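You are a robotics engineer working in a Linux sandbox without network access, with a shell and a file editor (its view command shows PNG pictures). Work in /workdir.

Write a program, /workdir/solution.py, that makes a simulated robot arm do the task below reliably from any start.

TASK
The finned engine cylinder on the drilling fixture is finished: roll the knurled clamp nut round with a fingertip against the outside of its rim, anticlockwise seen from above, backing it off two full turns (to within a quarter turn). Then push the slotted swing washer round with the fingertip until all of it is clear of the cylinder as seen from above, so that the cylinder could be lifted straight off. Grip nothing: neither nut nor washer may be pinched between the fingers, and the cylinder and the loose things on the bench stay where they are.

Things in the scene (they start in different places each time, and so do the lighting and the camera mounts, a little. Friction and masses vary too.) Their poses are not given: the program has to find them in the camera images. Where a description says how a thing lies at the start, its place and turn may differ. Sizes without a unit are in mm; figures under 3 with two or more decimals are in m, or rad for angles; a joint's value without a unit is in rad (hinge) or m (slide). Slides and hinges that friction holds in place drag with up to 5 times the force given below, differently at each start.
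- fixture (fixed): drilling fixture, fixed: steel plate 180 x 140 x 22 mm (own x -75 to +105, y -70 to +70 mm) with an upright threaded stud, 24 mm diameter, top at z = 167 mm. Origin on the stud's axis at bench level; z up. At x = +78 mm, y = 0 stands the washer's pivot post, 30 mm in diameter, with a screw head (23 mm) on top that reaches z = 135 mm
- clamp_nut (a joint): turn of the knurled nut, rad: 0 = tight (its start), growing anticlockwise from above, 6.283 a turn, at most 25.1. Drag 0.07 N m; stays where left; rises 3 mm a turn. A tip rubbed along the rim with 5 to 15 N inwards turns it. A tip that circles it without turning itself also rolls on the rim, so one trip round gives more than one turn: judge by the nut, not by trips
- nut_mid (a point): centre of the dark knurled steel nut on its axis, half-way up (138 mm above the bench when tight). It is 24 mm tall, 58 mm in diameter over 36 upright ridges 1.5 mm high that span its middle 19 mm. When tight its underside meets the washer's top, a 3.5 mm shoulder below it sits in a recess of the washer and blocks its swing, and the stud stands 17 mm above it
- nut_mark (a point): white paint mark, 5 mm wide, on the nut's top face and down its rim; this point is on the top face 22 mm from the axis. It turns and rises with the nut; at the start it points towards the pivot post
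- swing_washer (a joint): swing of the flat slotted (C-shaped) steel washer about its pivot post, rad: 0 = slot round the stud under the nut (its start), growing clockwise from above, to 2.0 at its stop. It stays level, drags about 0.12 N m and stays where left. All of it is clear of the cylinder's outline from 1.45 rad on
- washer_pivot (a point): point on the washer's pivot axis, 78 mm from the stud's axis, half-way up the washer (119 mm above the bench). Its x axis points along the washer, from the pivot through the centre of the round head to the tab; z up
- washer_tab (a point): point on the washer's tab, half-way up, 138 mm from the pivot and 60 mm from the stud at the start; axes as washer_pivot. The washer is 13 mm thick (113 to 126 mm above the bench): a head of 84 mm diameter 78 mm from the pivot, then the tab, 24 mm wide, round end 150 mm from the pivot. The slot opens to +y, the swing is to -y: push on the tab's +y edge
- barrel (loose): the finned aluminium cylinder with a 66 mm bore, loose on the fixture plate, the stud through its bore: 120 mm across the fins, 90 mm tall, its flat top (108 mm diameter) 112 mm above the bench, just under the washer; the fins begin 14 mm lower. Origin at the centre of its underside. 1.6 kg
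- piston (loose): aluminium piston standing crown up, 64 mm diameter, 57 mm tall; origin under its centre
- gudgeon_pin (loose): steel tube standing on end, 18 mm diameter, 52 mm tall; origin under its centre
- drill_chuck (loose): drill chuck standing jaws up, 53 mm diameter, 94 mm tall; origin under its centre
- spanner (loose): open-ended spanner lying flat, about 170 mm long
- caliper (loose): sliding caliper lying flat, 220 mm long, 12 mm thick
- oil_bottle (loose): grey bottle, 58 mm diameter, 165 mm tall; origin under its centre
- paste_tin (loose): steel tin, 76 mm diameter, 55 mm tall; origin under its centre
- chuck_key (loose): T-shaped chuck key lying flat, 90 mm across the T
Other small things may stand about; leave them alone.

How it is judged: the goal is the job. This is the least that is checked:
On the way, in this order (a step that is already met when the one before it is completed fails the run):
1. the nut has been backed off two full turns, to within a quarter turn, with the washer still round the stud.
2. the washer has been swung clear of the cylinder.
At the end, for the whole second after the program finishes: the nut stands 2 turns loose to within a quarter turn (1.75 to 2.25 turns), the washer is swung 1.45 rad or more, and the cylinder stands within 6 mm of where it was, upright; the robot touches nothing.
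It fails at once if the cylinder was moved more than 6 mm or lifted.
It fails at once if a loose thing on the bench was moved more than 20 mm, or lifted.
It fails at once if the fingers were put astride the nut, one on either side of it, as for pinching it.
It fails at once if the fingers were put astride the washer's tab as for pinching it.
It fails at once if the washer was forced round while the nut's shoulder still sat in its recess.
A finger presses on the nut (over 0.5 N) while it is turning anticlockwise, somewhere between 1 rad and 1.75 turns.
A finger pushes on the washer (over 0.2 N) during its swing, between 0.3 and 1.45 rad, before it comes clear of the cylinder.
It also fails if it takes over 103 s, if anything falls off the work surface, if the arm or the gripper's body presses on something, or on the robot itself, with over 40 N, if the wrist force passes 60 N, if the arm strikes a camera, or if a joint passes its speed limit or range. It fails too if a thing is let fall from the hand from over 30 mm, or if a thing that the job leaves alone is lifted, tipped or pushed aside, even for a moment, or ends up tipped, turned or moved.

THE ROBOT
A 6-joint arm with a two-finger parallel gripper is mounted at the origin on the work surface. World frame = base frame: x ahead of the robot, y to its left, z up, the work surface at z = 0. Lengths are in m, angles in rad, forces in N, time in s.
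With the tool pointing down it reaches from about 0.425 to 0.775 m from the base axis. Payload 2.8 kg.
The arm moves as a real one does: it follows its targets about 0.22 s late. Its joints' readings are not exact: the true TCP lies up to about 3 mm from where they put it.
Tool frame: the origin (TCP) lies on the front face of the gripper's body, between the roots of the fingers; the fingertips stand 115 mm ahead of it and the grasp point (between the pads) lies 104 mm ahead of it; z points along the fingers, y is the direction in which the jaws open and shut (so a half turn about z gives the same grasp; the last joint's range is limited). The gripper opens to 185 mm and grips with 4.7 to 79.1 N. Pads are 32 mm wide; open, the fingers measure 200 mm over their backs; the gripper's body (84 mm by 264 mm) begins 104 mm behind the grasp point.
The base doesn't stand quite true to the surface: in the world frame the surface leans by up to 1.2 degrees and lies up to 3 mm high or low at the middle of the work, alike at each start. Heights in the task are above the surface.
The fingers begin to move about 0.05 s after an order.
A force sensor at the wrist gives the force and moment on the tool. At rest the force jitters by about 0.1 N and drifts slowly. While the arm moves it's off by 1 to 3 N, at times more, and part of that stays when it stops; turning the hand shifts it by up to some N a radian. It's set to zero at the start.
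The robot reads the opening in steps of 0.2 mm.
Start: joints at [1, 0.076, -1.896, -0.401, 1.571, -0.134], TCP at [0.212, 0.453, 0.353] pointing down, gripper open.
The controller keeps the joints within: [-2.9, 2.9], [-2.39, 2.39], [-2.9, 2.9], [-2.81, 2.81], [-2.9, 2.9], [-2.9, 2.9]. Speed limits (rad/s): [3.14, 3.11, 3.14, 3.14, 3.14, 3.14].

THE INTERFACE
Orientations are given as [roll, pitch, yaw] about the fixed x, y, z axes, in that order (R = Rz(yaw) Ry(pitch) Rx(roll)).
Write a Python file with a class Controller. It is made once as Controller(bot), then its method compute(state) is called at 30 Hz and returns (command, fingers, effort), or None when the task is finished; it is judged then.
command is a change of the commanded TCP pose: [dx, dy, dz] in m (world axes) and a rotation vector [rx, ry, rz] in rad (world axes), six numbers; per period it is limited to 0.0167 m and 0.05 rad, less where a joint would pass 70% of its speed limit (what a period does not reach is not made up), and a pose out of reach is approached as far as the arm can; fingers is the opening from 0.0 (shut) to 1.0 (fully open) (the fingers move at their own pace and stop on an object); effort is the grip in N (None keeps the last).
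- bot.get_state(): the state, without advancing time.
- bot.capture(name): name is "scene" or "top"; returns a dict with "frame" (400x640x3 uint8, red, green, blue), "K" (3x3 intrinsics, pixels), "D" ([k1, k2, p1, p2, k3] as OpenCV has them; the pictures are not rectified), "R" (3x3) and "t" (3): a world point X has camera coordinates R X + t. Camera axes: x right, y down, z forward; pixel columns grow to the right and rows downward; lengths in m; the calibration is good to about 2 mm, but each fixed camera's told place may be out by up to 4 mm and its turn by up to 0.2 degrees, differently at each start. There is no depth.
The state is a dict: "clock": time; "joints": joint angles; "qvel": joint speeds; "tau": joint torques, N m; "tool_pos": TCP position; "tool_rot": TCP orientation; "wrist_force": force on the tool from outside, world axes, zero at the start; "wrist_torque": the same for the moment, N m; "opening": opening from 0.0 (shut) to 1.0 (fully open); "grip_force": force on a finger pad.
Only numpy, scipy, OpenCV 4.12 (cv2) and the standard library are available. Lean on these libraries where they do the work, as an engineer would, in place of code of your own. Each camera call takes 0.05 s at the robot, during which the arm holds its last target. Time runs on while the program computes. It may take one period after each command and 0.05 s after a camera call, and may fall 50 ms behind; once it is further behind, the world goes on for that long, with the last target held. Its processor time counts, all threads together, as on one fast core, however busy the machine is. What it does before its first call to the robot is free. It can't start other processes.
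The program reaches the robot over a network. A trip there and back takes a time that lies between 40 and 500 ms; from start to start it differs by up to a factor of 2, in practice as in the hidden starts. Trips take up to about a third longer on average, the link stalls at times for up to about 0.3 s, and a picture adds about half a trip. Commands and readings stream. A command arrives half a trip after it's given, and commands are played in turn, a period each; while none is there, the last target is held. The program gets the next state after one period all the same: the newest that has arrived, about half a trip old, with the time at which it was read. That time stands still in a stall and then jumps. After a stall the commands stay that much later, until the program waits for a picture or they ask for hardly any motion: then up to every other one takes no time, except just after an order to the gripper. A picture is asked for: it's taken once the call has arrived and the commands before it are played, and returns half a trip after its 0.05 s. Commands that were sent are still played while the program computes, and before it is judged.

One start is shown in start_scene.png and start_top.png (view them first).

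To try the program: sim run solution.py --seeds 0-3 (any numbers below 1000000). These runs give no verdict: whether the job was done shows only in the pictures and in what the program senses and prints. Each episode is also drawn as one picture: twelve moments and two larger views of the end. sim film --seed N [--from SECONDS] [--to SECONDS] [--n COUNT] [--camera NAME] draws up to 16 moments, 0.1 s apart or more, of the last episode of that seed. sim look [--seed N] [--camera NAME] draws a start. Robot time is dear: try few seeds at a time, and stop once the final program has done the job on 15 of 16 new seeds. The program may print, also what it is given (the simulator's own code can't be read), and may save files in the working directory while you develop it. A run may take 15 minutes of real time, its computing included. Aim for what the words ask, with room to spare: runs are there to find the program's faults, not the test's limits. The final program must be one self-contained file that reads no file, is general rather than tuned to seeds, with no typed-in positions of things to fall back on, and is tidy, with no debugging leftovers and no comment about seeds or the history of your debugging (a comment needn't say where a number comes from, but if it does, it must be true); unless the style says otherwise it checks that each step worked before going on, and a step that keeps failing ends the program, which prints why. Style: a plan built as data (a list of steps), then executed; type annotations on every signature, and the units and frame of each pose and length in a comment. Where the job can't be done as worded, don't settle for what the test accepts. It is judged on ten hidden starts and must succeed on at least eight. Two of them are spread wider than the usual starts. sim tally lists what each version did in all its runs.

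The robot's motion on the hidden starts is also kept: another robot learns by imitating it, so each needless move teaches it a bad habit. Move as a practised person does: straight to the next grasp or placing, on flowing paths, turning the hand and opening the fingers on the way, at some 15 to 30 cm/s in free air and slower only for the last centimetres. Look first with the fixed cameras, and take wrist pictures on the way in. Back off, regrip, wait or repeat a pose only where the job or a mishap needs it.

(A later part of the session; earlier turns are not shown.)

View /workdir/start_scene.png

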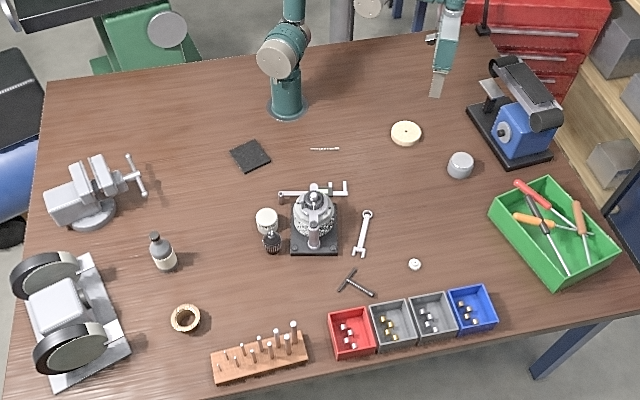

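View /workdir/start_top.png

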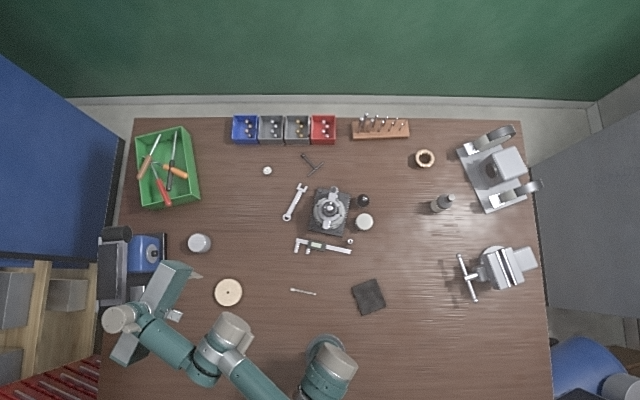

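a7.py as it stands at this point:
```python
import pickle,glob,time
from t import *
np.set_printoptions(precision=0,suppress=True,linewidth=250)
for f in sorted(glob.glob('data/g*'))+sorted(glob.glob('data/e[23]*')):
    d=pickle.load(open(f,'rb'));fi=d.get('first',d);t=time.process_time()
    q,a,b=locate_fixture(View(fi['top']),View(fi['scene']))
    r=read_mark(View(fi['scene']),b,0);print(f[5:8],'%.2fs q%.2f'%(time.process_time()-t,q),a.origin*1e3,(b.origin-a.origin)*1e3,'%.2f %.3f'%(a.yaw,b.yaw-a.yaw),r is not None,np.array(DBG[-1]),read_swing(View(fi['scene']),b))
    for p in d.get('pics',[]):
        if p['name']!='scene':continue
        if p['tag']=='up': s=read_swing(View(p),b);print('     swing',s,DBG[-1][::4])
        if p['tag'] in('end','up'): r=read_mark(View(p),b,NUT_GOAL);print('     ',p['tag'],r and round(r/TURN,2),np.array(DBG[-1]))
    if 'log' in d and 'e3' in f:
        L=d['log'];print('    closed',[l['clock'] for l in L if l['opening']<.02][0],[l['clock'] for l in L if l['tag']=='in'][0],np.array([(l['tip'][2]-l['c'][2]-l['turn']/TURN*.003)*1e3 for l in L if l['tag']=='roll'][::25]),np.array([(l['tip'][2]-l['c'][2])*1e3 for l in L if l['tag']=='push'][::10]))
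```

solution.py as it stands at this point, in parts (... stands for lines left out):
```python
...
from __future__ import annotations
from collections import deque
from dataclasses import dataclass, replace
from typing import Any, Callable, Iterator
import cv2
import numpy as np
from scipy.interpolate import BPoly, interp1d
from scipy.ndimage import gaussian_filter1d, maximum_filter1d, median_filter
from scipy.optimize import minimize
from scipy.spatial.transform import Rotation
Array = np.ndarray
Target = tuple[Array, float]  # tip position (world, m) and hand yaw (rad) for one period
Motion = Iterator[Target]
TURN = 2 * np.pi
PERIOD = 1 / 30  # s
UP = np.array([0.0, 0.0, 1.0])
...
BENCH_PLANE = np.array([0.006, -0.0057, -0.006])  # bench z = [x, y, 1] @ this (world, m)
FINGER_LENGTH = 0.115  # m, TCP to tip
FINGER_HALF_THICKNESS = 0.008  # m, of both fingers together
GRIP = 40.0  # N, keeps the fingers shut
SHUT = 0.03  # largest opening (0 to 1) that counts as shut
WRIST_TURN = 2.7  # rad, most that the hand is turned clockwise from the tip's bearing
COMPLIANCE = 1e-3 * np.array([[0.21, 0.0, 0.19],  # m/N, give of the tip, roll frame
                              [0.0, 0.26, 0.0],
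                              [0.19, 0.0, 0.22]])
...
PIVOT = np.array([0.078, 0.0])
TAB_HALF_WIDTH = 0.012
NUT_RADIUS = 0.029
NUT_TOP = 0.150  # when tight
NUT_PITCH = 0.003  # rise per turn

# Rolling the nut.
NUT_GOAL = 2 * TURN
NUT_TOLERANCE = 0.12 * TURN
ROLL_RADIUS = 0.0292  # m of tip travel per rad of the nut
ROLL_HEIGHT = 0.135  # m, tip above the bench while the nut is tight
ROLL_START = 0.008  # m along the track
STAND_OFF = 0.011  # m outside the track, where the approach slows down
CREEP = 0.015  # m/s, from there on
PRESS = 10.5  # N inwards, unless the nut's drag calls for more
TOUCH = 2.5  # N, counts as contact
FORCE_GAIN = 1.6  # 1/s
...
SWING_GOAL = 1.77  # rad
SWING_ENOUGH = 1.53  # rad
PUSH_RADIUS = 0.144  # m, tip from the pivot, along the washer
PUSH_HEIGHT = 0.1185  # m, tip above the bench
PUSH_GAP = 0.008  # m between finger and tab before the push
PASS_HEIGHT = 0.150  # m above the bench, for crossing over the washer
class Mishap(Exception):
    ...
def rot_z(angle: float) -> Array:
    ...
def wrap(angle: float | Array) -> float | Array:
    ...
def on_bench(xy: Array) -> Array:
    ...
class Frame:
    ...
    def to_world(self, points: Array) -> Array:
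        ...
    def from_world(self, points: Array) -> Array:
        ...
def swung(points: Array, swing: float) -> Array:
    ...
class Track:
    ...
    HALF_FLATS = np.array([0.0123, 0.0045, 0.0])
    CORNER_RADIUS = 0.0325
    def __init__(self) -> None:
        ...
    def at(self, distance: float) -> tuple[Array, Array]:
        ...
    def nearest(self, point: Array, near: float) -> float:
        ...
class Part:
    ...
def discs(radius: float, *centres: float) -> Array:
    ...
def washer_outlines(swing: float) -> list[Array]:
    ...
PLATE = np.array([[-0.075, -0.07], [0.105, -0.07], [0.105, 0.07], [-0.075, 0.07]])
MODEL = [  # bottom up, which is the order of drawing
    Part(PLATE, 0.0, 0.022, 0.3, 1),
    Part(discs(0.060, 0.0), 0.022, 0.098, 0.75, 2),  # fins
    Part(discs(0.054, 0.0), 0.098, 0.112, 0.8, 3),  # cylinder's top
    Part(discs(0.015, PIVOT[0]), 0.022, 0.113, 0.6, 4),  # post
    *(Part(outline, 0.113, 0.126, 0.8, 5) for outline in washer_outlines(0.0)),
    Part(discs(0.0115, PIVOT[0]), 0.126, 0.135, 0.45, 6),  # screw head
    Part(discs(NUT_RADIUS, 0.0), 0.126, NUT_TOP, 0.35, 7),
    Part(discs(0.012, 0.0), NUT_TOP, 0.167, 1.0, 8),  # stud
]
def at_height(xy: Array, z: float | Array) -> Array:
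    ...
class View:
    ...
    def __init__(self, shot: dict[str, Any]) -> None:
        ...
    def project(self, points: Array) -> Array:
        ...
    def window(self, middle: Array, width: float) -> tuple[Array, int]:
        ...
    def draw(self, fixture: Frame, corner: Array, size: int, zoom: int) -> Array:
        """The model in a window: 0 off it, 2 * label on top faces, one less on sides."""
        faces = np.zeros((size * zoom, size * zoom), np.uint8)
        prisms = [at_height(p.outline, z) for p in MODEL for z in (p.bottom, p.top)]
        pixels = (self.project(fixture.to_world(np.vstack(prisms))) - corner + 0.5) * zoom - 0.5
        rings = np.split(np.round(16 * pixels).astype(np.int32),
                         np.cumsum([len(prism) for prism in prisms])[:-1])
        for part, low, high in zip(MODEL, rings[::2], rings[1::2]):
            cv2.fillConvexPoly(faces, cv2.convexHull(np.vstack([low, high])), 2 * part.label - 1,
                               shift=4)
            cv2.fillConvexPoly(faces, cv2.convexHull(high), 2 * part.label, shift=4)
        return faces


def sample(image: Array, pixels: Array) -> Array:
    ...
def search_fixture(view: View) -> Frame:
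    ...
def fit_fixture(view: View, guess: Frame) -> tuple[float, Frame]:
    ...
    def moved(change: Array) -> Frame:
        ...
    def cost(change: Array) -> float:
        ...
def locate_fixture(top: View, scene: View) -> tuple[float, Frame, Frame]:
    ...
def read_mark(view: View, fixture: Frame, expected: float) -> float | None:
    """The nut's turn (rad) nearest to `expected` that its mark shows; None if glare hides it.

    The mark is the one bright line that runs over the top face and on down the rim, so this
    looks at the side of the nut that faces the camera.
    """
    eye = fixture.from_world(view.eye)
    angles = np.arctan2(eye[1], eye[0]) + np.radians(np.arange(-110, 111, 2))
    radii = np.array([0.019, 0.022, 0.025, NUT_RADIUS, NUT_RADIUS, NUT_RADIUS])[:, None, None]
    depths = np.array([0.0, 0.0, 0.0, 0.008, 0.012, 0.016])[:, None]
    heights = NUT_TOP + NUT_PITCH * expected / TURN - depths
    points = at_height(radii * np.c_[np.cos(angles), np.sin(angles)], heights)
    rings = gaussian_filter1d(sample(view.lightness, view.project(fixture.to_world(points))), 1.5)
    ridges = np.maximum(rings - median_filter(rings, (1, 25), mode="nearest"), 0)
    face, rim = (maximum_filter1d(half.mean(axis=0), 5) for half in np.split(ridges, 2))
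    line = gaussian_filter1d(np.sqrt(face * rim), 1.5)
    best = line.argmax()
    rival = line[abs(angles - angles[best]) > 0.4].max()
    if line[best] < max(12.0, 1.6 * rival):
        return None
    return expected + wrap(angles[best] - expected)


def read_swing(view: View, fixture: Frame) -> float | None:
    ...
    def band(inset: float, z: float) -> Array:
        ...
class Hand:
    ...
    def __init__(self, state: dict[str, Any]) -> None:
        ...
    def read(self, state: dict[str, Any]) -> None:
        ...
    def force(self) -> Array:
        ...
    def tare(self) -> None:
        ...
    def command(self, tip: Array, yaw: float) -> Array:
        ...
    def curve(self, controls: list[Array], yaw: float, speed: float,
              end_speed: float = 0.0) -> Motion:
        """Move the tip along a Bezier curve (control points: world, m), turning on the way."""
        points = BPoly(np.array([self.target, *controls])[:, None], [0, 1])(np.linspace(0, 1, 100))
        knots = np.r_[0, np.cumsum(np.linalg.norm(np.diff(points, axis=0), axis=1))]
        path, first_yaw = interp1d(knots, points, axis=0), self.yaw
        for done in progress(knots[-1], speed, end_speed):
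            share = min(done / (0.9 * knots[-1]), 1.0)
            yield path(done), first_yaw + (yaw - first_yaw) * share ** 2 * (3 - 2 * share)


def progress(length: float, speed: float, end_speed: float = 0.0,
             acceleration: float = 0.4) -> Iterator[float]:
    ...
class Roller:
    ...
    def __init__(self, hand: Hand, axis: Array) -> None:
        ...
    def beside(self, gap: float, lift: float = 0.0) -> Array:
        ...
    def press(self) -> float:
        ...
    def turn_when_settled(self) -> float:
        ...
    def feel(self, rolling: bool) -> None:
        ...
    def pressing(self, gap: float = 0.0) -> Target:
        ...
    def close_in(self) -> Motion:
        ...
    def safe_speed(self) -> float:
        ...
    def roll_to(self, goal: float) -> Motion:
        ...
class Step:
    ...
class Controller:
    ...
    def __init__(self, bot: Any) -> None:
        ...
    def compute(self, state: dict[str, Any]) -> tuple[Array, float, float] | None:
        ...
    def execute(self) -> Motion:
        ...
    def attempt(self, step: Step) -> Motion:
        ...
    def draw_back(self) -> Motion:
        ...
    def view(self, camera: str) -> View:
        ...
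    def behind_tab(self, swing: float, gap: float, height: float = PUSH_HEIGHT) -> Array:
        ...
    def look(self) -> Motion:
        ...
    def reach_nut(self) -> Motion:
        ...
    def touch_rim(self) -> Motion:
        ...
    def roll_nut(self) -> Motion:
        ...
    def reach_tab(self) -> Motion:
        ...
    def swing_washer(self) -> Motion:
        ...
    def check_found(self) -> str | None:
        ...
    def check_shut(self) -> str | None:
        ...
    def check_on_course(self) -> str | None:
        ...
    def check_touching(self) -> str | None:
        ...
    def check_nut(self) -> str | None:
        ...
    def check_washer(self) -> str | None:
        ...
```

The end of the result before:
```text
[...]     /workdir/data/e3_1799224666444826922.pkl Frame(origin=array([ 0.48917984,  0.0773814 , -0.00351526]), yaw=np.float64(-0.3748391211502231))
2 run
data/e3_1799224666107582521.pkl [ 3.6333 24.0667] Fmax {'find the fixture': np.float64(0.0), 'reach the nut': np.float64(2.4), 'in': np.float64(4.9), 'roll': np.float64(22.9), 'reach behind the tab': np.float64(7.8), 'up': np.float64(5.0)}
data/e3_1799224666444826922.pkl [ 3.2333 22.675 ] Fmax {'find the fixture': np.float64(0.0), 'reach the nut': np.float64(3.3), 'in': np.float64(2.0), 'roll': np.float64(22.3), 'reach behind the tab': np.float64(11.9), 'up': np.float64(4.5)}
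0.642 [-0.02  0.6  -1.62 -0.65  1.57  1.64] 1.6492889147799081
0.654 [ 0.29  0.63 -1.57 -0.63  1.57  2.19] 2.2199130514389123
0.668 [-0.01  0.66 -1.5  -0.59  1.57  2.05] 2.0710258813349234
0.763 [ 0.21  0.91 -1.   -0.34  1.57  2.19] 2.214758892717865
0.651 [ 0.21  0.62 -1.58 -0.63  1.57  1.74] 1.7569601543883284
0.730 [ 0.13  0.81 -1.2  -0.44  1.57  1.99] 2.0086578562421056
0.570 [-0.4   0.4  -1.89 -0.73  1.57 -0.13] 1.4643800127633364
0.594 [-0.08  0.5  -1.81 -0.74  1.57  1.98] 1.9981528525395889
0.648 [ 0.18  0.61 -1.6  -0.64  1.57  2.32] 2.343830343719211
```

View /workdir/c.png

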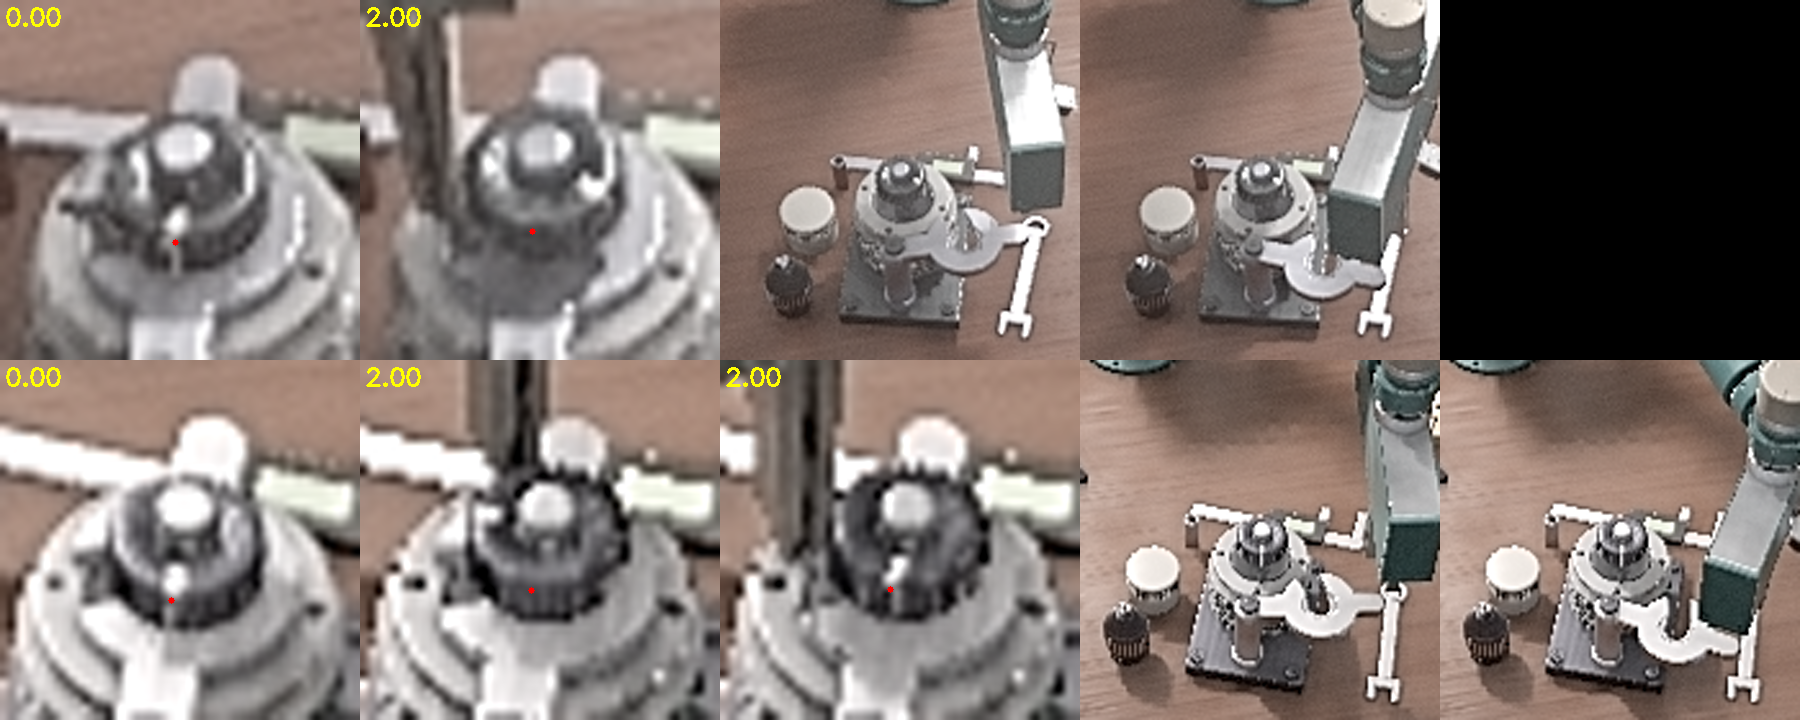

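```bash
cd /workdir; cat > a8.py <<'E'
import pickle,glob
src=open('solution.py').read()
src=src.replace("np.sqrt(face * rim)","np.sqrt(face * (rim+FL))").replace("    if line[best] < max(12.0","    return line[best],rival,wrap(angles[best]-expected)/TURN\n    if line[best] < max(12.0")
open('t.py','w').write(src)
import t,numpy as np
for f in sorted(glob.glob('data/g*'))+sorted(glob.glob('data/e[23]*')):
    d=pickle.load(open(f,'rb'));fi=d.get('first',d)
    if 'a' in d: b=t.Frame(*d['b'])
    else: b=t.locate_fixture(t.View(fi['top']),t.View(fi['scene']))[2]
    P=[(p,p.get('turn',2*t.TURN)) for p in d.get('pics',[]) if p['name']=='scene' and (p['tag']=='end' or p['tag']=='roll' and 'turn' in p)] or [(fi['scene'],0)]
    for p,e in P:
        o=[]
        for t.FL in(0,5,15):
            l,r,a=t.read_mark(t.View(p),b,e);o.append('%3.0f %3.0f %4.1f %5.2f'%(l,r,l/r,a))
        print(f[5:8],'%.2f'%(e/t.TURN),' | '.join(o))
E
python3 a8.py
```

```text
g17 0.00  41   3 13.5 -0.00 |  44   5  8.6 -0.00 |  49   9  5.6 -0.00
g17 0.00  24   9  2.5  0.00 |  25  11  2.3  0.00 |  27  13  2.1  0.00
g17 0.00  44   5  9.6 -0.00 |  46   7  6.9 -0.00 |  52  11  4.6 -0.00
g17 0.00  42   7  5.8  0.00 |  44   9  5.1  0.00 |  49  11  4.4  0.00
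g17 0.00  42   7  6.3  0.01 |  44   9  4.7  0.01 |  48  13  3.6  0.01
g17 0.00  22   9  2.3  0.00 |  23  10  2.4  0.00 |  27  11  2.4  0.00
g17 0.00  14   8  1.8  0.00 |  15   8  1.8  0.00 |  18  10  1.8  0.00
g17 0.00  35   6  5.6  0.00 |  37   7  4.9  0.00 |  40   9  4.3  0.00
g17 0.00  35   5  6.9  0.00 |  38   8  4.8  0.00 |  43  12  3.7  0.00
g17 0.00  30   6  5.3  0.01 |  33   8  4.2  0.01 |  39  11  3.5  0.01
g17 0.00  32   5  6.1 -0.00 |  35   8  4.5 -0.00 |  41  11  3.6 -0.00
g17 0.00  30   6  5.2  0.00 |  33   7  4.8  0.00 |  37   9  4.3  0.00
g17 0.00  39   5  8.3  0.01 |  41   6  6.7  0.01 |  46   8  5.5  0.01
g17 0.00  34   5  6.5  0.00 |  37   7  5.3  0.00 |  41  10  4.3  0.00
g17 0.00  42   5  9.3  0.01 |  44   7  6.2  0.01 |  48  11  4.5  0.01
g17 0.00  31   3  9.0  0.00 |  33   6  6.0  0.00 |  37   9  4.3 -0.01
e2_ 2.00  43   7  6.1 -0.05 |  46  10  4.6 -0.05 |  50  14  3.5 -0.05
e2_ 2.00  47  14  3.3 -0.01 |  50  15  3.2 -0.01 |  55  18  3.1 -0.01
e2_ 2.00  21   6  3.8 -0.06 |  22   6  3.5 -0.06 |  25   8  3.0 -0.06
e3_ 1.65   8   4  1.9  0.46 |  10   5  2.0  0.46 |  14   7  2.0  0.46
e3_ 1.97  48   9  5.4  0.01 |  50  11  4.4  0.01 |  54  16  3.5  0.01
e3_ 1.65   9   6  1.4  0.45 |  11   8  1.4  0.45 |  15  10  1.5  0.45
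e3_ 1.97  40   8  4.9 -0.04 |  42   9  4.5 -0.04 |  47  12  3.9 -0.04
e3_ 1.65   5   4  1.1 -0.35 |   6   6  1.0 -0.35 |   9   9  1.1  0.37
e3_ 1.97  21   3  6.6  0.02 |  24   5  4.9  0.02 |  28   8  3.5  0.02
e3_ 2.00  39   5  7.4 -0.07 |  41   6  6.4 -0.07 |  45   9  4.9 -0.07
e3_ 2.00  43  13  3.4 -0.02 |  46  14  3.3 -0.02 |  52  16  3.1 -0.02
e3_ 2.00  17   6  2.9 -0.06 |  19   6  3.0 -0.06 |  24   8  3.0 -0.06
e3_ 2.00  43  13  3.3 -0.04 |  47  15  3.1 -0.04 |  53  19  2.8 -0.04
e3_ 2.00   7   5  1.5 -0.22 |  12   8  1.4  0.17 |  19  11  1.7  0.17
e3_ 2.00  23  10  2.3 -0.25 |  25  11  2.3 -0.25 |  30  13  2.2 -0.25
e3_ 2.00  27  11  2.6  0.01 |  32  12  2.5  0.01 |  39  15  2.5  0.01
```

```bash
cd /workdir; python3 - <<'E'
s=open('solution.py').read()
def rp(a,b):
    global s
    assert s.count(a)==1,a
    s=s.replace(a,b)
rp("np.sqrt(face * rim), 1.5)","np.sqrt(face * (rim + 15.0)), 1.5)  # the rim may be in shadow")
rp("max(12.0, 1.6","max(18.0, 1.6")
rp("None if glare hides it","None if it is not seen")
rp("NUT_GOAL = 2 * TURN\nNUT_TOLERANCE = 0.12 * TURN","NUT_GOAL = 2 * TURN  # rad\nNUT_TOLERANCE = 0.12 * TURN  # rad")
rp('''        """Move the tip along a Bezier curve (control points: world, m), turning on the way."""''','''        """Move the tip along a Bezier curve (world, m; speeds in m/s), turning on the way."""''')
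rp('''        """The model in a window: 0''','''        """The model in a window: 0''')
rp('''            excess''','''            excess''') if 0 else 0
open('solution.py','w').write(s)
E
awk 'length>100' solution.py; sed -n '255,620p' solution.py; sim run solution.py --seeds 100-107
```

```text
    corner, size = view.window(guess.to_world([0.015, 0.0, 0.06]), 0.29)
    near = cv2.dilate(view.draw(guess, corner, size, zoom), np.ones((8 * zoom + 1,) * 2)) > 0
    pixels = (np.indices(near.shape)[::-1].transpose(1, 2, 0) + 0.5) / zoom - 0.5 + corner
    values = np.array([sample(image, pixels)[near] for image in (view.lightness, view.redness)],
                      float)
    values -= values.mean(axis=1, keepdims=True)
    values /= np.linalg.norm(values)

    def moved(change: Array) -> Frame:
        return Frame(on_bench(guess.origin[:2] + 0.001 * change[:2]),
                     wrap(guess.yaw + 0.015 * change[2]))

    def cost(change: Array) -> float:
        faces = view.draw(moved(change), corner, size, zoom)[near]
        areas = np.maximum(np.bincount(faces), 1)
        return -sum((np.bincount(faces, channel) ** 2 / areas).sum() for channel in values)

    best = minimize(cost, np.zeros(3), method="Nelder-Mead", options={
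        "initial_simplex": np.vstack([np.zeros(3), 5 * np.eye(3)]),
        "xatol": 0.2, "fatol": 1e-3, "maxfev": 120})
    return -best.fun, moved(best.x)


def locate_fixture(top: View, scene: View) -> tuple[float, Frame, Frame]:
    """The poorer fit's quality, and the fixture's pose (world) as each camera has it."""
    rough = search_fixture(top)
    reversed_ = Frame(rough.to_world([0.03, 0.0, 0.0]), rough.yaw + np.pi)  # same plate outline
    fits = []
    for guess in (rough, reversed_):
        top_quality, in_top = fit_fixture(top, guess)
        fits.append((top_quality, in_top, *fit_fixture(scene, in_top)))
    top_quality, in_top, scene_quality, in_scene = max(fits, key=lambda fit: fit[0] + fit[2])
    return min(top_quality, scene_quality), in_top, in_scene


def read_mark(view: View, fixture: Frame, expected: float) -> float | None:
    """The nut's turn (rad) nearest to `expected` that its mark shows; None if it is not seen.

    The mark is the one bright line that runs over the top face and on down the rim, so this
    looks at the side of the nut that faces the camera.
    """
    eye = fixture.from_world(view.eye)
    angles = np.arctan2(eye[1], eye[0]) + np.radians(np.arange(-110, 111, 2))
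    radii = np.array([0.019, 0.022, 0.025, NUT_RADIUS, NUT_RADIUS, NUT_RADIUS])[:, None, None]
    depths = np.array([0.0, 0.0, 0.0, 0.008, 0.012, 0.016])[:, None]
    heights = NUT_TOP + NUT_PITCH * expected / TURN - depths
    points = at_height(radii * np.c_[np.cos(angles), np.sin(angles)], heights)
    rings = gaussian_filter1d(sample(view.lightness, view.project(fixture.to_world(points))), 1.5)
    ridges = np.maximum(rings - median_filter(rings, (1, 25), mode="nearest"), 0)
    face, rim = (maximum_filter1d(half.mean(axis=0), 5) for half in np.split(ridges, 2))
    line = gaussian_filter1d(np.sqrt(face * (rim + 15.0)), 1.5)  # the rim may be in shadow
    best = line.argmax()
    rival = line[abs(angles - angles[best]) > 0.4].max()
    if line[best] < max(18.0, 1.6 * rival):
        return None
    return expected + wrap(angles[best] - expected)


def read_swing(view: View, fixture: Frame) -> float | None:
    """The swing (rad) at which the washer's leading edge stands out from the bench, if any."""
    x = np.arange(-0.06, 0.06, 0.002)
    half_width = np.maximum(np.sqrt(np.maximum(0.042 ** 2 - x ** 2, 0)),
                            np.where(x < 0, TAB_HALF_WIDTH, 0.015))
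    swings = np.arange(0.0, 2.05, 0.02)

    def band(inset: float, z: float) -> Array:
        edge = np.c_[x, half_width - inset]  # the fixture's +y is the washer's leading side
        pixels = view.project(fixture.to_world(at_height(
            np.array([swung(edge, swing) for swing in swings]), z)))
        return sample(view.lightness, pixels) - sample(view.redness, pixels)

    steps = np.clip(band(0.004, 0.126) - band(-0.004, 0.113), -60, 60)
    contrast = gaussian_filter1d(steps.mean(axis=1), 2)
    return float(swings[contrast.argmax()]) if contrast.max() > 32 else None


# ---------------------------------------------------------------- moving

class Hand:
    """The commanded tip pose and the latest readings."""

    def __init__(self, state: dict[str, Any]) -> None:
        self.tcp = np.array(state["tool_pos"], float)  # commanded, world, m
        self.attitude = Rotation.from_euler("xyz", state["tool_rot"])  # commanded
        self.target = self.tcp - FINGER_LENGTH * UP  # commanded tip, world, m
        self.yaw = float(state["tool_rot"][2])  # commanded, rad
        self.forces: deque[Array] = deque(maxlen=5)  # world, N
        self.trail = deque([self.target], maxlen=60)  # recent targets, world, m
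        self.bias = np.zeros(3)  # world, N
        self.clock = -np.inf
        self.read(state)

    def read(self, state: dict[str, Any]) -> None:
        """Take in a state; it is not fresh while the link stalls."""
        self.fresh = state["clock"] > self.clock
        self.clock = state["clock"]
        self.opening = state["opening"]
        fingers = Rotation.from_euler("xyz", state["tool_rot"]).apply(FINGER_LENGTH * UP)
        self.tip = state["tool_pos"] + fingers  # measured, world, m
        self.forces.append(np.array(state["wrist_force"], float))

    @property
    def force(self) -> Array:
        """Force on the hand from outside (world, N)."""
        return self.forces[-1] - self.bias

    def tare(self) -> None:
        """Take the present force as zero."""
        self.bias = np.mean(self.forces, axis=0)

    def command(self, tip: Array, yaw: float) -> Array:
        """The change of TCP pose that leads to a tip position (world, m) and yaw (rad)."""
        move = tip + FINGER_LENGTH * UP - self.tcp
        turn = (Rotation.from_euler("xyz", [np.pi, 0, yaw]) * self.attitude.inv()).as_rotvec()
        move *= 0.016 / max(np.linalg.norm(move), 0.016)
        turn *= 0.045 / max(np.linalg.norm(turn), 0.045)
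        self.tcp = self.tcp + move
        self.attitude = Rotation.from_rotvec(turn) * self.attitude
        self.target, self.yaw = tip, yaw
        self.trail.append(tip)
        return np.r_[move, turn]

    def curve(self, controls: list[Array], yaw: float, speed: float,
              end_speed: float = 0.0) -> Motion:
        """Move the tip along a Bezier curve (world, m; speeds in m/s), turning on the way."""
        points = BPoly(np.array([self.target, *controls])[:, None], [0, 1])(np.linspace(0, 1, 100))
        knots = np.r_[0, np.cumsum(np.linalg.norm(np.diff(points, axis=0), axis=1))]
        path, first_yaw = interp1d(knots, points, axis=0), self.yaw
        for done in progress(knots[-1], speed, end_speed):
            share = min(done / (0.9 * knots[-1]), 1.0)
            yield path(done), first_yaw + (yaw - first_yaw) * share ** 2 * (3 - 2 * share)


def progress(length: float, speed: float, end_speed: float = 0.0,
             acceleration: float = 0.4) -> Iterator[float]:
    """Distance covered (m), period by period, on a move that speeds up and slows down."""
    done = now = 0.0
    while done < length:
        braking = np.sqrt(end_speed ** 2 + 1.5 * acceleration * (length - done))
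        now = min(now + acceleration * PERIOD, speed, braking)
        done = min(done + now * PERIOD, length)
        yield done


class Roller:
    """Rolls the nut, and learns by touch where its axis is and how far it has turned."""

    def __init__(self, hand: Hand, axis: Array) -> None:
        self.hand = hand
        self.track = Track()
        self.frame = Frame(axis, float(np.arctan2(axis[1], axis[0])))  # the roll frame
        self.spread = np.diag([0.004, 0.004, 0.0]) ** 2  # m^2, covariance of its origin
        self.aim = ROLL_START  # m along the track, commanded
        self.reached = ROLL_START  # m along the track, measured
        self.nut_turn = 0.0  # rad
        self.gap = np.inf  # m, measured tip outside the track
        self.pressed = 0.0  # N, between finger and rim
        self.drag = 0.0  # N, along the track
        self.trim = np.zeros(2)  # m outwards and upwards, from the force loop

    def beside(self, gap: float, lift: float = 0.0) -> Array:
        """Tip position (world, m) `gap` m outside the track and `lift` m above it."""
        point, normal = self.track.at(self.aim)
        height = ROLL_HEIGHT + NUT_PITCH * self.nut_turn / TURN + lift
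        return self.frame.to_world(point + gap * normal + height * UP)

    @property
    def press(self) -> float:
        """Inward force wanted (N)."""
        return float(np.clip(2.0 * abs(self.drag), PRESS, 20.0))

    @property
    def turn_when_settled(self) -> float:
        """The nut's turn (rad) once the arm has caught up with its target."""
        return self.nut_turn + (self.aim - self.reached) / ROLL_RADIUS

    def feel(self, rolling: bool) -> None:
        """Update the estimates and the force loop from the newest reading."""
        if not self.hand.fresh:
            return
        tip = self.frame.from_world(self.hand.tip)
        force = self.hand.force @ rot_z(self.frame.yaw)
        reached = self.track.nearest(tip, self.reached)
        point, normal = self.track.at(reached)
        self.gap = (tip - point) @ normal
        self.pressed = force @ normal
        shift = np.zeros(3)
        if self.pressed > TOUCH:  # Kalman update: the tip is on the track
            self.spread += np.diag([4e-5, 4e-5, 0.0]) ** 2
            gain = self.spread @ normal / (normal @ self.spread @ normal + 0.0015 ** 2)
            self.spread -= np.outer(gain, normal @ self.spread)
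            shift = gain * self.gap
        elif self.gap < 0 and not rolling:  # the rim is further in than it looked
            shift = 0.3 * self.gap * normal
        self.frame = replace(self.frame, origin=self.frame.to_world(shift))
        if rolling:
            if self.pressed > TOUCH:
                self.nut_turn += (reached - self.reached) / ROLL_RADIUS
                self.drag += 0.05 * (force @ np.cross(normal, UP) - self.drag)
            error = (self.pressed - self.press) * normal + force[2] * UP
            relief = FORCE_GAIN * PERIOD * COMPLIANCE @ error
            self.trim = np.clip(self.trim + [relief @ normal, relief[2]], -0.004, 0.004)
        self.reached = self.track.nearest(tip - shift, reached)

    def pressing(self, gap: float = 0.0) -> Target:
        """The target that presses on the rim, allowing for the arm's give; `gap` m short of it."""
        _, normal = self.track.at(self.aim)
        give = COMPLIANCE @ (self.press * normal + self.drag * np.cross(normal, UP))
        tip = self.beside(gap + self.trim[0], self.trim[1]) - rot_z(self.frame.yaw) @ give
        return tip, self.frame.yaw

    def close_in(self) -> Motion:
        """Creep from the stand-off until the finger presses on the rim."""
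        gap = STAND_OFF + COMPLIANCE[1, 1] * PRESS
        for _ in range(round(4.0 / PERIOD)):
            if self.gap > STAND_OFF:
                self.hand.tare()
            self.feel(rolling=False)
            if self.pressed > 0.5 * PRESS:
                return
            gap = max(gap - CREEP * PERIOD, 0.0) if self.pressed <= TOUCH else 0.0
            yield self.pressing(gap)

    def safe_speed(self) -> float:
        """Speed along the track (m/s) at which the force loop keeps up.

        It is low while the axis is uncertain, where the push is along the arm's stiff x axis,
        when the force strays, and while the link stalls.
        """
        _, normal = self.track.at(self.aim)
        stiffness = 1.0 if np.trace(self.spread) > 0.0008 ** 2 else normal[0] ** 2
        share = np.interp(self.pressed - self.press, [-8, -4, 5, 14], [0.3, 1, 1, 0.15])
        return (0.038 - 0.022 * stiffness) * (share if self.hand.fresh else min(share, 0.5))

    def roll_to(self, goal: float) -> Motion:
        """Circle the nut until it has turned to `goal` (rad) by the tip's travel."""
        direction, speed = np.sign(goal - self.turn_when_settled), 0.0
        for _ in range(round(35.0 / PERIOD)):
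            self.feel(rolling=True)
            left = direction * (goal - self.turn_when_settled) * ROLL_RADIUS
            if left < 0.0005:
                return
            wanted = min(self.safe_speed(), np.sqrt(0.1 * left))
            speed += np.clip(wanted - speed, -0.12 * PERIOD, 0.05 * PERIOD)
            self.aim += direction * speed * PERIOD
            yield self.pressing()
        raise Mishap("the finger does not get round the nut")


# ---------------------------------------------------------------- the job

@dataclass(frozen=True)
class Step:
    """One entry of the plan."""
    name: str
    act: Callable[[], Motion]
    check: Callable[[], str | None]  # what is wrong afterwards, if anything
    force_limit: float  # N on the hand, beyond which the program gives up
    tries: int = 1


class Controller:
    """Carries out the plan, one period at a time."""

    def __init__(self, bot: Any) -> None:
        self.bot = bot
        self.hand = Hand(bot.get_state())
        self.fixture: Frame  # world, the best estimate
        self.in_scene: Frame  # world, as the scene camera has it, its calibration error included
        self.roller: Roller
        self.sightings: tuple[float, Frame, Frame]  # see locate_fixture
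        self.swing = 0.0  # rad, the washer as last seen
        self.plan = [
            Step("find the fixture", self.look, self.check_found, 20.0, tries=3),
            Step("reach the nut", self.reach_nut, self.check_shut, 20.0),
            Step("touch its rim", self.touch_rim, self.check_touching, 45.0),
            Step("roll it two turns", self.roll_nut, self.check_nut, 50.0, tries=3),
            Step("reach behind the tab", self.reach_tab, self.check_on_course, 40.0),
            Step("swing the washer clear", self.swing_washer, self.check_washer, 20.0, tries=2),
        ]
        self.motion = self.execute()

    def compute(self, state: dict[str, Any]) -> tuple[Array, float, float] | None:
        """The next command, with the fingers shut throughout; None at the end."""
        self.hand.read(state)
        target = next(self.motion, None)
        return None if target is None else (self.hand.command(*target), 0.0, GRIP)

    def execute(self) -> Motion:
        """Run the steps in turn; if one fails for good, say why and draw back."""
        for step in self.plan:
            try:
                yield from self.attempt(step)
            except Mishap as mishap:
                print(f"Stopped, could not {step.name}: {mishap}.")
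                yield from self.draw_back()
                return
        print(f"Done: nut at {self.roller.turn_when_settled / TURN:.2f} turns, "
              f"washer at {self.swing:.2f} rad.")

    def attempt(self, step: Step) -> Motion:
        """Run a step until its check passes or its tries are used up."""
        problem = None
        for _ in range(step.tries):
            if problem:
                print(f"Trying again to {step.name}: {problem}.")
            for target in step.act():
                force = np.linalg.norm(self.hand.force)
                if force > step.force_limit:
                    raise Mishap(f"{force:.0f} N on the hand")
                yield target
            problem = step.check()
            if problem is None:
                return
        raise Mishap(problem)

    def draw_back(self) -> Motion:
        """Give way to whatever the finger presses on, and lift it."""
        force = self.hand.force
        if np.linalg.norm(force) > TOUCH:
            free = self.hand.tip + 0.008 * force / np.linalg.norm(force)
            yield from self.hand.curve([free, free, free + 0.05 * UP], self.hand.yaw, 0.15)

    def view(self, camera: str) -> View:
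        """Take a picture."""
        return View(self.bot.capture(camera))

    def behind_tab(self, swing: float, gap: float, height: float = PUSH_HEIGHT) -> Array:
        """Tip position (world, m) `gap` m behind the tab at a swing (rad), `height` m up."""
        shut = PIVOT - [PUSH_RADIUS, TAB_HALF_WIDTH + FINGER_HALF_THICKNESS + gap]
        return self.fixture.to_world(at_height(swung(shut, swing), height))

    # Actions.

    def look(self) -> Motion:
        """Fit the fixture in both cameras; the top one, looking straight down, counts more."""
        self.sightings = locate_fixture(self.view("top"), self.view("scene"))
        _, in_top, self.in_scene = self.sightings
        self.fixture = Frame(0.7 * in_top.origin + 0.3 * self.in_scene.origin,
                             in_top.yaw + wrap(self.in_scene.yaw - in_top.yaw) / 2)
        self.roller = Roller(self.hand, self.fixture.origin)
        yield self.hand.target, self.hand.yaw

    def reach_nut(self) -> Motion:
        """Sweep down to the nut's side, shutting the fingers and turning the hand on the way."""
        beside = self.roller.beside
        yield from self.hand.curve([beside(0.06, 0.10), beside(0.03, 0.02), beside(STAND_OFF)],
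                                   self.roller.frame.yaw, 0.28, end_speed=CREEP)
        for _ in range(round(1.5 / PERIOD)):
            if self.hand.opening <= SHUT:
                return
            yield self.hand.target, self.hand.yaw

    def touch_rim(self) -> Motion:
        """Feel for the rim."""
        yield from self.roller.close_in()

    def roll_nut(self) -> Motion:
        """Roll the nut the rest of the way, and take over the axis that was felt meanwhile."""
        yield from self.roller.roll_to(NUT_GOAL)
        self.fixture = replace(self.fixture, origin=self.roller.frame.origin)

    def reach_tab(self) -> Motion:
        """Leave the nut outwards, and come down behind the tab."""
        yield from self.hand.curve(
            [self.roller.beside(0.02), self.behind_tab(0.0, 1.5 * PUSH_GAP, PASS_HEIGHT),
seed 100: ran (29.93 s, 0.4 s of it while the program computed)
  peaks (forces smoothed over 0.04 s; joint_speed as a share of its limit): {'wrist_N': 30.49, 'joint_speed': 0.36}
  printed:
    Done: nut at 2.01 turns, washer at 1.72 rad.
seed 101: ran (30.59 s, 0.43 s of it while the program computed)
  peaks (forces smoothed over 0.04 s; joint_speed as a share of its limit): {'wrist_N': 27.3, 'joint_speed': 0.43}
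  printed:
    Done: nut at 2.02 turns, washer at 1.68 rad.
seed 102: ran (29.45 s, 0.38 s of it while the program computed)
  peaks (forces smoothed over 0.04 s; joint_speed as a share of its limit): {'wrist_N': 23.96, 'joint_speed': 0.38}
  printed:
    Done: nut at 2.03 turns, washer at 1.68 rad.
seed 103: ran (30.11 s, 0.4 s of it while the program computed)
  peaks (forces smoothed over 0.04 s; joint_speed as a share of its limit): {'wrist_N': 19.79, 'joint_speed': 0.42}
  printed:
    Done: nut at 1.99 turns, washer at 1.68 rad.
seed 104: ran (30.52 s, 0.34 s of it while the program computed)
  peaks (forces smoothed over 0.04 s; joint_speed as a share of its limit): {'wrist_N': 22.67, 'joint_speed': 0.37}
  printed:
    Done: nut at 1.98 turns, washer at 1.70 rad.
seed 105: ran (30.39 s, 0.36 s of it while the program computed)
  peaks (forces smoothed over 0.04 s; joint_speed as a share of its limit): {'wrist_N': 23.62, 'joint_speed': 0.39}
  printed:
    Done: nut at 2.02 turns, washer at 1.70 rad.
seed 106: ran (28.86 s, 0.36 s of it while the program computed)
  peaks (forces smoothed over 0.04 s; joint_speed as a share of its limit): {'wrist_N': 18.16, 'joint_speed': 0.41}
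  printed:
    Done: nut at 2.01 turns, washer at 1.68 rad.
seed 107: ran (29.96 s, 0.35 s of it while the program computed)
  peaks (forces smoothed over 0.04 s; joint_speed as a share of its limit): {'wrist_N': 26.2, 'joint_speed': 0.42}
  printed:
    Done: nut at 2.03 turns, washer at 1.70 rad.
seed 100 drawn, picture: /workdir/pics/film_37_100.png
seed 101 drawn, picture: /workdir/pics/film_37_101.png
seed 102 drawn, picture: /workdir/pics/film_37_102.png
seed 103 drawn, picture: /workdir/pics/film_37_103.png
seed 104 drawn, picture: /workdir/pics/film_37_104.png
seed 105 drawn, picture: /workdir/pics/film_37_105.png
seed 106 drawn, picture: /workdir/pics/film_37_106.png
seed 107 drawn, picture: /workdir/pics/film_37_107.png
8 run
```

```bash
cd /workdir; sim run solution.py --seeds 108-115 | grep -v drawn; sim tally; python3 - <<'E'
import cv2,glob,numpy as np
r=[]
for s in range(100,116):
    im=cv2.imread(sorted(glob.glob(f'/workdir/pics/film_*_{s}.png'))[-1])[675:,600:]
    c=cv2.resize(im[140:320,170:410],(480,360),interpolation=cv2.INTER_CUBIC);cv2.putText(c,str(s),(5,25),0,.8,(0,255,255),2);r.append(c)
cv2.imwrite('/workdir/c.png',np.vstack([np.hstack(r[i:i+4]) for i in range(0,16,4)]))
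E
sim film --seed 100 --from 22 --to 29.5 --n 12
```

View /workdir/c.png

```text
seed 108: ran (28.71 s, 0.38 s of it while the program computed)
  peaks (forces smoothed over 0.04 s; joint_speed as a share of its limit): {'wrist_N': 23.57, 'joint_speed': 0.39}
  printed:
    Done: nut at 2.01 turns, washer at 1.68 rad.
seed 109: ran (28.62 s, 0.38 s of it while the program computed)
  peaks (forces smoothed over 0.04 s; joint_speed as a share of its limit): {'wrist_N': 18.54, 'joint_speed': 0.39}
  printed:
    Done: nut at 2.01 turns, washer at 1.68 rad.
seed 110: ran (29.6 s, 0.41 s of it while the program computed)
  peaks (forces smoothed over 0.04 s; joint_speed as a share of its limit): {'wrist_N': 23.31, 'joint_speed': 0.42}
  printed:
    Done: nut at 2.00 turns, washer at 1.80 rad.
seed 111: ran (30.22 s, 0.36 s of it while the program computed)
  peaks (forces smoothed over 0.04 s; joint_speed as a share of its limit): {'wrist_N': 22.7, 'joint_speed': 0.41}
  printed:
    Done: nut at 1.98 turns, washer at 1.72 rad.
seed 112: ran (29.43 s, 0.37 s of it while the program computed)
  peaks (forces smoothed over 0.04 s; joint_speed as a share of its limit): {'wrist_N': 22.99, 'joint_speed': 0.44}
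  printed:
    Done: nut at 1.97 turns, washer at 1.68 rad.
seed 113: ran (29.13 s, 0.44 s of it while the program computed)
  peaks (forces smoothed over 0.04 s; joint_speed as a share of its limit): {'wrist_N': 20.58, 'joint_speed': 0.44}
  printed:
    The nut's mark cannot be made out; going by the fingertip's travel.
    Done: nut at 2.00 turns, washer at 1.70 rad.
seed 114: ran (28.93 s, 0.37 s of it while the program computed)
  peaks (forces smoothed over 0.04 s; joint_speed as a share of its limit): {'wrist_N': 18.58, 'joint_speed': 0.41}
  printed:
    Done: nut at 1.96 turns, washer at 1.68 rad.
seed 115: ran (28.61 s, 0.37 s of it while the program computed)
  peaks (forces smoothed over 0.04 s; joint_speed as a share of its limit): {'wrist_N': 18.4, 'joint_speed': 0.43}
  printed:
    Done: nut at 1.98 turns, washer at 1.72 rad.
8 run
version 1, grab.py: 2 runs, on seeds 0-1; peak wrist force 0 N, highest fall 0 mm, largest shift of a thing to be left alone 0 mm
version 2, grab.py: 14 runs, on seeds 2-15; peak wrist force 0 N, highest fall 0 mm, largest shift of a thing to be left alone 0 mm
version 3, e1.py: 1 runs, on seeds 0; peak wrist force 42 N, highest fall 0 mm, largest shift of a thing to be left alone 0 mm
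version 4, e2.py: 3 runs, on seeds 1-3; peak wrist force 58 N, highest fall 0 mm, largest shift of a thing to be left alone 0 mm
version 5, e3.py: 3 runs, on seeds 3-5; peak wrist force 28 N, highest fall 0 mm, largest shift of a thing to be left alone 0 mm
version 6, dev.py: 4 runs, on seeds 6-9; peak wrist force 24 N, highest fall 0 mm, largest shift of a thing to be left alone 0 mm
version 7, devi.py: 2 runs, on seeds 10-11; peak wrist force 23 N, highest fall 0 mm, largest shift of a thing to be left alone 0 mm
version 8, solution.py as it stands: 16 runs, on seeds 100-115; peak wrist force 30 N, highest fall 0 mm, largest shift of a thing to be left alone 0 mm
picture: /workdir/pics/part_0_100.png
```

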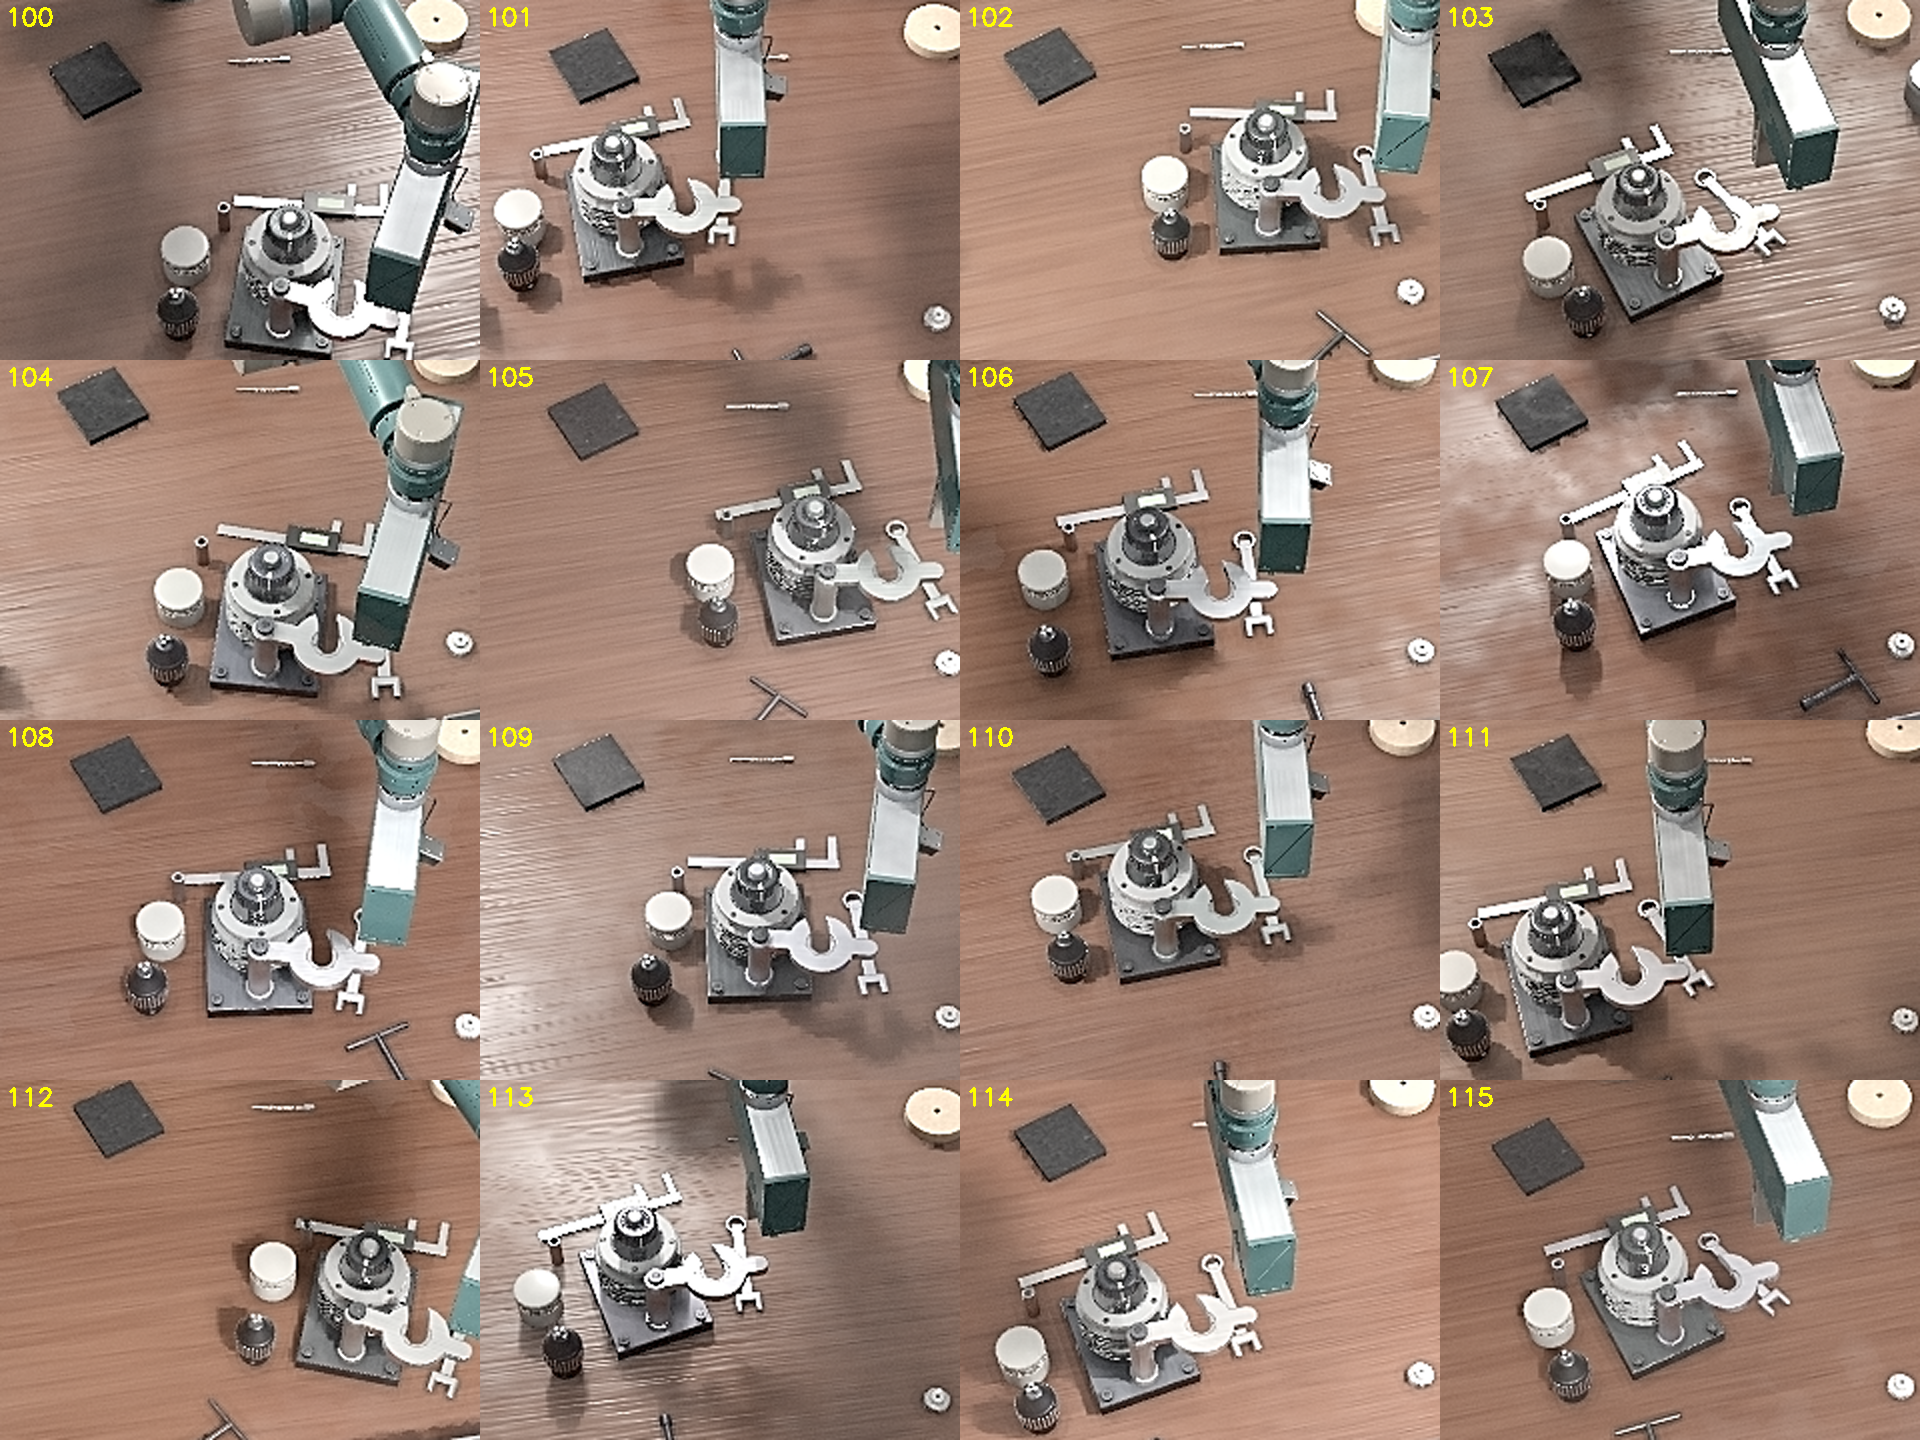

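```bash
cd /workdir; python3 - <<'E'
import cv2,glob,numpy as np
im=cv2.imread(sorted(glob.glob('/workdir/pics/film_*_113.png'))[-1])[675:]
a=im[185:255,835:905];b=im[195:275,290:370]
g=lambda x:cv2.resize(x,(700,700),interpolation=cv2.INTER_CUBIC)
cv2.imwrite('/workdir/c.png',np.hstack([g(a),g(b)]))
E
mkdir -p dev && mv a?.py base.py crop.py dev*.py e?*.py grab.py head.py inj.py t.py vis*.py *.txt dev/ ; ls
```

View /workdir/c.png

```text
c.png
c_scene.png
c_top.png
data
dev
p.png
pics
solution.py
start_scene.png
start_top.png
```

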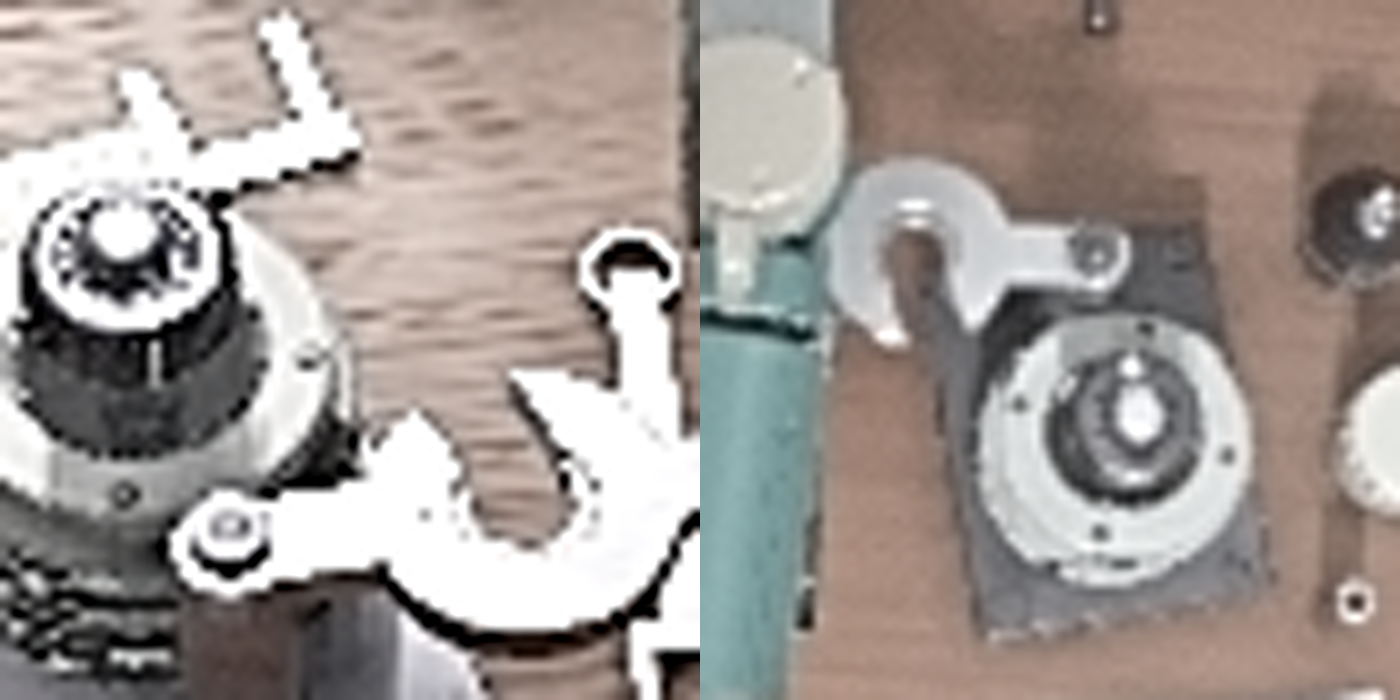

